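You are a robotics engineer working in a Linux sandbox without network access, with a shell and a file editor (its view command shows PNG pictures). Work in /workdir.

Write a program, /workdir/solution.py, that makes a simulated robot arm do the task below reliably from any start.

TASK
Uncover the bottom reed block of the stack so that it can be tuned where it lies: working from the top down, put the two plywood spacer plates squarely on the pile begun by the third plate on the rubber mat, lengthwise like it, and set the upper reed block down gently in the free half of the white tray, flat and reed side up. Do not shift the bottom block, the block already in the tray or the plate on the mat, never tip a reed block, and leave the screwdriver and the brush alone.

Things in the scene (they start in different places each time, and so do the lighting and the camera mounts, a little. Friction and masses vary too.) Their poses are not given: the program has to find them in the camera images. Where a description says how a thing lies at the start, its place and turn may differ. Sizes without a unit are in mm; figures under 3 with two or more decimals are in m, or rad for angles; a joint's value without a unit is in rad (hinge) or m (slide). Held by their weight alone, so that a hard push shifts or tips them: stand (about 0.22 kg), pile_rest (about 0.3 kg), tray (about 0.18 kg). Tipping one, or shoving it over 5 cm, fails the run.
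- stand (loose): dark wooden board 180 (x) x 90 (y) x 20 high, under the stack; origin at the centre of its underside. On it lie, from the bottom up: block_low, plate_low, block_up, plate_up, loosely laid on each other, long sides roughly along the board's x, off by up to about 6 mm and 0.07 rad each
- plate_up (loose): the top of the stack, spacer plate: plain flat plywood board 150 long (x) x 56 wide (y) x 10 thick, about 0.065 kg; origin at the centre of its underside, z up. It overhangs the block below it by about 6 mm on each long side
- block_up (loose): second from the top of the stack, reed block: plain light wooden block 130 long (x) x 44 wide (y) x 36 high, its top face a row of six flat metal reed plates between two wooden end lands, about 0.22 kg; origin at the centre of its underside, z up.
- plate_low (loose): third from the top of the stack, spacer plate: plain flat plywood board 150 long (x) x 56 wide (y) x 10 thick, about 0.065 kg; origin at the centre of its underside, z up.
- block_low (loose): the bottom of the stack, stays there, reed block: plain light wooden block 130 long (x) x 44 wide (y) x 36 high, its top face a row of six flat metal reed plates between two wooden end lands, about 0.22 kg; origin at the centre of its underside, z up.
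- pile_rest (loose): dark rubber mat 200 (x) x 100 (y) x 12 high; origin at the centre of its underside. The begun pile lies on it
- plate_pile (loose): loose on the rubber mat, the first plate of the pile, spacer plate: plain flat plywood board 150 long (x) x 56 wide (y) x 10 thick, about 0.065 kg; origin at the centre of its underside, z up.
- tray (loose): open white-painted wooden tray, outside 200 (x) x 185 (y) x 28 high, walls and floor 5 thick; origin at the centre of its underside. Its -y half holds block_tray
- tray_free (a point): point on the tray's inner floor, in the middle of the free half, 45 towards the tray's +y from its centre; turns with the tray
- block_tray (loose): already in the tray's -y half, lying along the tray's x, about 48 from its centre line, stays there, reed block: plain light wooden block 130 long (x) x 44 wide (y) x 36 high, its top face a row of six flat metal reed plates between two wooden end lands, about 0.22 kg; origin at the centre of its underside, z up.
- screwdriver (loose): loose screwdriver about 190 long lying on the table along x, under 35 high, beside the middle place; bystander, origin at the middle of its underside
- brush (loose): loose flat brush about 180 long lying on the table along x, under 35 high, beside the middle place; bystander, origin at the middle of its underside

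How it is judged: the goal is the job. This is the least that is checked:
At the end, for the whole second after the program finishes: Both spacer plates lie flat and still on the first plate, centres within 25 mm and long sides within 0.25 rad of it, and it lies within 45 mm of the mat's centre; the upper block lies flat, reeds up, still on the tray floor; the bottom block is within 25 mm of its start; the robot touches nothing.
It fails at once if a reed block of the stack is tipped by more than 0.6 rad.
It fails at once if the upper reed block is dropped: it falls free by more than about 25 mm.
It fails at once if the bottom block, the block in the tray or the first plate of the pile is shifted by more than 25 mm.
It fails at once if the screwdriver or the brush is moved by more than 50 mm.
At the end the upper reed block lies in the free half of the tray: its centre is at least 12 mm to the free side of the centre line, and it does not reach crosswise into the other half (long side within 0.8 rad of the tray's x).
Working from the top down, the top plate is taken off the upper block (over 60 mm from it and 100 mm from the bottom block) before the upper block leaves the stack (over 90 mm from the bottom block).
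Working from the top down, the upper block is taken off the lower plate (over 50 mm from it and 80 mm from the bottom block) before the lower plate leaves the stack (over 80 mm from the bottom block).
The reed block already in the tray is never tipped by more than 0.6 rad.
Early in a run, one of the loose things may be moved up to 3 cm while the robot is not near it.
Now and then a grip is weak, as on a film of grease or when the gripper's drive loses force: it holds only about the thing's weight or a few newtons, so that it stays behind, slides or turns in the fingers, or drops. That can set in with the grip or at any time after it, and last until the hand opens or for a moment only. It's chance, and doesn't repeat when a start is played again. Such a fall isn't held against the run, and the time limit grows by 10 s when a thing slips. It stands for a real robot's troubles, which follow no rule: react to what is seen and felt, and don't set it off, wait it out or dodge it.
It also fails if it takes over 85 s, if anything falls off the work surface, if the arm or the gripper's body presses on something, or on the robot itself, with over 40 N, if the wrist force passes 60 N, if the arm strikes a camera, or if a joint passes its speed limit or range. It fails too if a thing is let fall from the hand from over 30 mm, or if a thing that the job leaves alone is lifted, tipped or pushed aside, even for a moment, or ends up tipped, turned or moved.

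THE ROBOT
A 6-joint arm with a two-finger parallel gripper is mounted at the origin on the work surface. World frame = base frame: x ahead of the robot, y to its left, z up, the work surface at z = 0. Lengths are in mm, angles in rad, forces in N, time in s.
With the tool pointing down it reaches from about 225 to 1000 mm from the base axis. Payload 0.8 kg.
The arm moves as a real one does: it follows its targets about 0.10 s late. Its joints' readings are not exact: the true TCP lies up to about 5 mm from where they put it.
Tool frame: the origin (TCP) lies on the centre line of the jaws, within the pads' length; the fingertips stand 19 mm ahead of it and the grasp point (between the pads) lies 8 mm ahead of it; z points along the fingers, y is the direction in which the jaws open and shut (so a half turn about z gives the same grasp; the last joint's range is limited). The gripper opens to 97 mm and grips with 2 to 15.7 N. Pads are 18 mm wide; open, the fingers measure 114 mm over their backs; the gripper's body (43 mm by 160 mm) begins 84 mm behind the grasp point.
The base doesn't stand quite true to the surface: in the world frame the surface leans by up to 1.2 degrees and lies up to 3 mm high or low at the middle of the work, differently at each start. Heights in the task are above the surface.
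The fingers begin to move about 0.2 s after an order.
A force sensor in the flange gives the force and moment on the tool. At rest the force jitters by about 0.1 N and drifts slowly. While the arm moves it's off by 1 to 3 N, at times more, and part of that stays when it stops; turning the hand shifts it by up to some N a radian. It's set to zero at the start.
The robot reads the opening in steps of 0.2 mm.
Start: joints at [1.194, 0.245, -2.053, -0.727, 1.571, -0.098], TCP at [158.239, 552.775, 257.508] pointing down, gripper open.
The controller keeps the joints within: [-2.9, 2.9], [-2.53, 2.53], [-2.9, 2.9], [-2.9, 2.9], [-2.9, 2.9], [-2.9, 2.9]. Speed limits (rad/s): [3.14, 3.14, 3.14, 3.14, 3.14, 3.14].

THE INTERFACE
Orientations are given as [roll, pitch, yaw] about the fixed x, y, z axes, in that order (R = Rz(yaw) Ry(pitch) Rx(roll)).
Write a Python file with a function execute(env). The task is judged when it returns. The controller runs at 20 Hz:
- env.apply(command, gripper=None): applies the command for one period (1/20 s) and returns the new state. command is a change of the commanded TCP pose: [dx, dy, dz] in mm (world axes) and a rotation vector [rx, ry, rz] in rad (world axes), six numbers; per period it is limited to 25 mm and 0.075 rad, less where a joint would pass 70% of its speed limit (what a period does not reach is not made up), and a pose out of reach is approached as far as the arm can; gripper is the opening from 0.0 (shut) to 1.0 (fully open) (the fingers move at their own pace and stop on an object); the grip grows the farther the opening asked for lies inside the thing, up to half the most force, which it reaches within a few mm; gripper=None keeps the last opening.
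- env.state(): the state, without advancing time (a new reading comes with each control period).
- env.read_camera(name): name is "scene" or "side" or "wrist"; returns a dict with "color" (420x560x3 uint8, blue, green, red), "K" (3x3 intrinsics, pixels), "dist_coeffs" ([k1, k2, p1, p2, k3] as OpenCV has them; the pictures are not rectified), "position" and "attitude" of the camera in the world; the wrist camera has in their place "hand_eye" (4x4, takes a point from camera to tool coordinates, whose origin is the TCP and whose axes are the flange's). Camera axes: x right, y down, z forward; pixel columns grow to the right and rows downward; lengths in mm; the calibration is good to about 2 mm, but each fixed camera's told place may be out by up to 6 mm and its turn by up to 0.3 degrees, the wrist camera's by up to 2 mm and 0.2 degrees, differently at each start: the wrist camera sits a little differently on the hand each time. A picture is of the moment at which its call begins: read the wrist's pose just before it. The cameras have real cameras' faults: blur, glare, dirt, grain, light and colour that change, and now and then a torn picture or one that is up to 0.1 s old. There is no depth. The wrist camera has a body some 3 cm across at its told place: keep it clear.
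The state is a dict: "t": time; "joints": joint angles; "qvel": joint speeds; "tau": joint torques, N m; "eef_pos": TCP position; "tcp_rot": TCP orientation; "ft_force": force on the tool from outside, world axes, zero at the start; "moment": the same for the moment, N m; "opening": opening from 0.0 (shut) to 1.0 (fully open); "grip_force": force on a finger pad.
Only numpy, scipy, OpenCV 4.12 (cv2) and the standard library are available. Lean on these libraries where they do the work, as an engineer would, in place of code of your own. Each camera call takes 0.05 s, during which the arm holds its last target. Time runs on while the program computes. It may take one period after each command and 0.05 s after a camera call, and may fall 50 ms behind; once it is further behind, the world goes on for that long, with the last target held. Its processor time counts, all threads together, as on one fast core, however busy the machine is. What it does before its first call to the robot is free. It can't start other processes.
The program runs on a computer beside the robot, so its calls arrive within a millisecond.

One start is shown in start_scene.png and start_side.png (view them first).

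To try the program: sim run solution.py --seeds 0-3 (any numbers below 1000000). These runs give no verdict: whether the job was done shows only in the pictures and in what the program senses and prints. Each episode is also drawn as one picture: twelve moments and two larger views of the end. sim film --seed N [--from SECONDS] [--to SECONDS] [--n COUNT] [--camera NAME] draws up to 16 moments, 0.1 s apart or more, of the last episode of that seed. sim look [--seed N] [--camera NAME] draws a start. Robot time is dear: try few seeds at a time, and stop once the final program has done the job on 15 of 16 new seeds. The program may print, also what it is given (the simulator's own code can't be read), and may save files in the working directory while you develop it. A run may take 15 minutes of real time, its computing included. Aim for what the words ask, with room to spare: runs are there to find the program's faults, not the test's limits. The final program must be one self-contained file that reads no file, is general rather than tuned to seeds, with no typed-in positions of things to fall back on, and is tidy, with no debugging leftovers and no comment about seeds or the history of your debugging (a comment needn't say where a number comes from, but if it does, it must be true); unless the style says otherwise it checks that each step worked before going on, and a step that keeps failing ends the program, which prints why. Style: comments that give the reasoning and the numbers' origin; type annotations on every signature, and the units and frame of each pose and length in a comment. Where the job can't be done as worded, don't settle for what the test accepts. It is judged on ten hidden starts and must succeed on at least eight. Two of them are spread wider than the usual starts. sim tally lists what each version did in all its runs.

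```bash
cd /workdir; ls -la; sim --help; nproc; python3 -V
```

View /workdir/start_scene.png

View /workdir/start_side.png

```text
total 644
drwxr-xr-x  3 agent agent   4096 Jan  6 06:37 .
drwxr-xr-x 23 root  root    4096 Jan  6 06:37 ..
drwxr-xr-x  2 agent agent   4096 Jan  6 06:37 pics
-rw-r--r--  1 agent agent 290787 Jan  1  1970 start_scene.png
-rw-r--r--  1 agent agent 354420 Jan  1  1970 start_side.png
usage: sim [-h] {run,look,film,tally} ...

positional arguments:
  {run,look,film,tally}

options:
  -h, --help            show this help message and exit
4
Python 3.13.15
```

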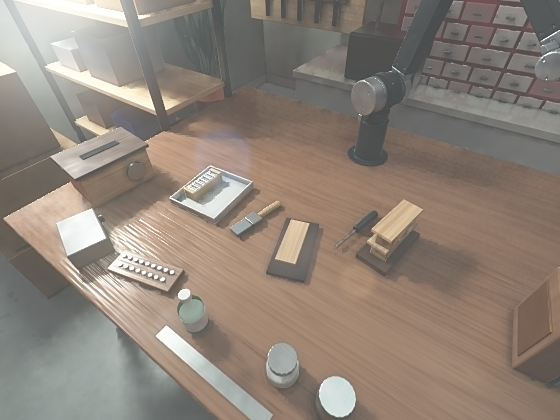

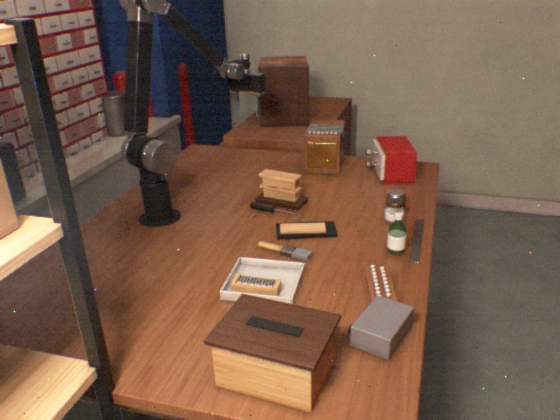

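```bash
cd /workdir; for c in run look film tally; do sim $c --help; done; ls pics; sim look --seed 1; sim look --seed 2 --camera wrist; ls pics; python3 -c "import matplotlib" 
```

```text
usage: sim run [-h] [--seeds SEEDS] [--film] program

positional arguments:
  program

options:
  -h, --help     show this help message and exit
  --seeds SEEDS
  --film
usage: sim look [-h] [--seed SEED] [--camera CAMERA]

options:
  -h, --help       show this help message and exit
  --seed SEED
  --camera CAMERA
usage: sim film [-h] [--seed SEED] [--from START] [--to STOP] [--n N]
                [--camera CAMERA]

options:
  -h, --help       show this help message and exit
  --seed SEED
  --from START
  --to STOP
  --n N
  --camera CAMERA
usage: sim tally [-h] [program]

positional arguments:
  program

options:
  -h, --help  show this help message and exit
picture: /workdir/pics/look_1.png
picture: /workdir/pics/look_2.png
look_1.png
look_2.png
Traceback (most recent call last):
  File "<string>", line 1, in <module>
    import matplotlib
ModuleNotFoundError: No module named 'matplotlib'
```

View /workdir/pics/look_1.png

View /workdir/pics/look_2.png

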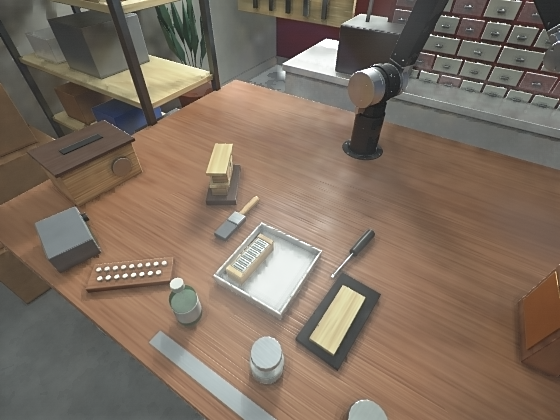

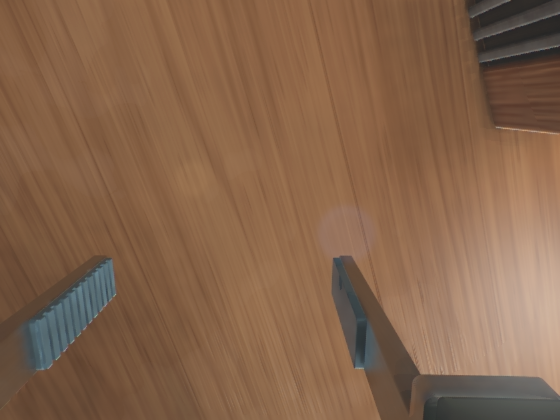

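```bash
cd /workdir; for s in 2 3 4 5 6 7 8 9 10; do sim look --seed $s >/dev/null; cp pics/look_$s.png pics/sc_$s.png;  sim look --seed $s --camera side >/dev/null; cp pics/look_$s.png pics/sd_$s.png; done
python3 -c "
import cv2,numpy as np
for n in ('sc','sd'):
  I=[cv2.imread(f'pics/{n}_{s}.png') for s in range(2,11)]
  cv2.imwrite(f'pics/m_{n}.png',np.vstack([np.hstack(I[i:i+3]) for i in (0,3,6)]))
"
```

View /workdir/pics/m_sc.png

View /workdir/pics/m_sd.png

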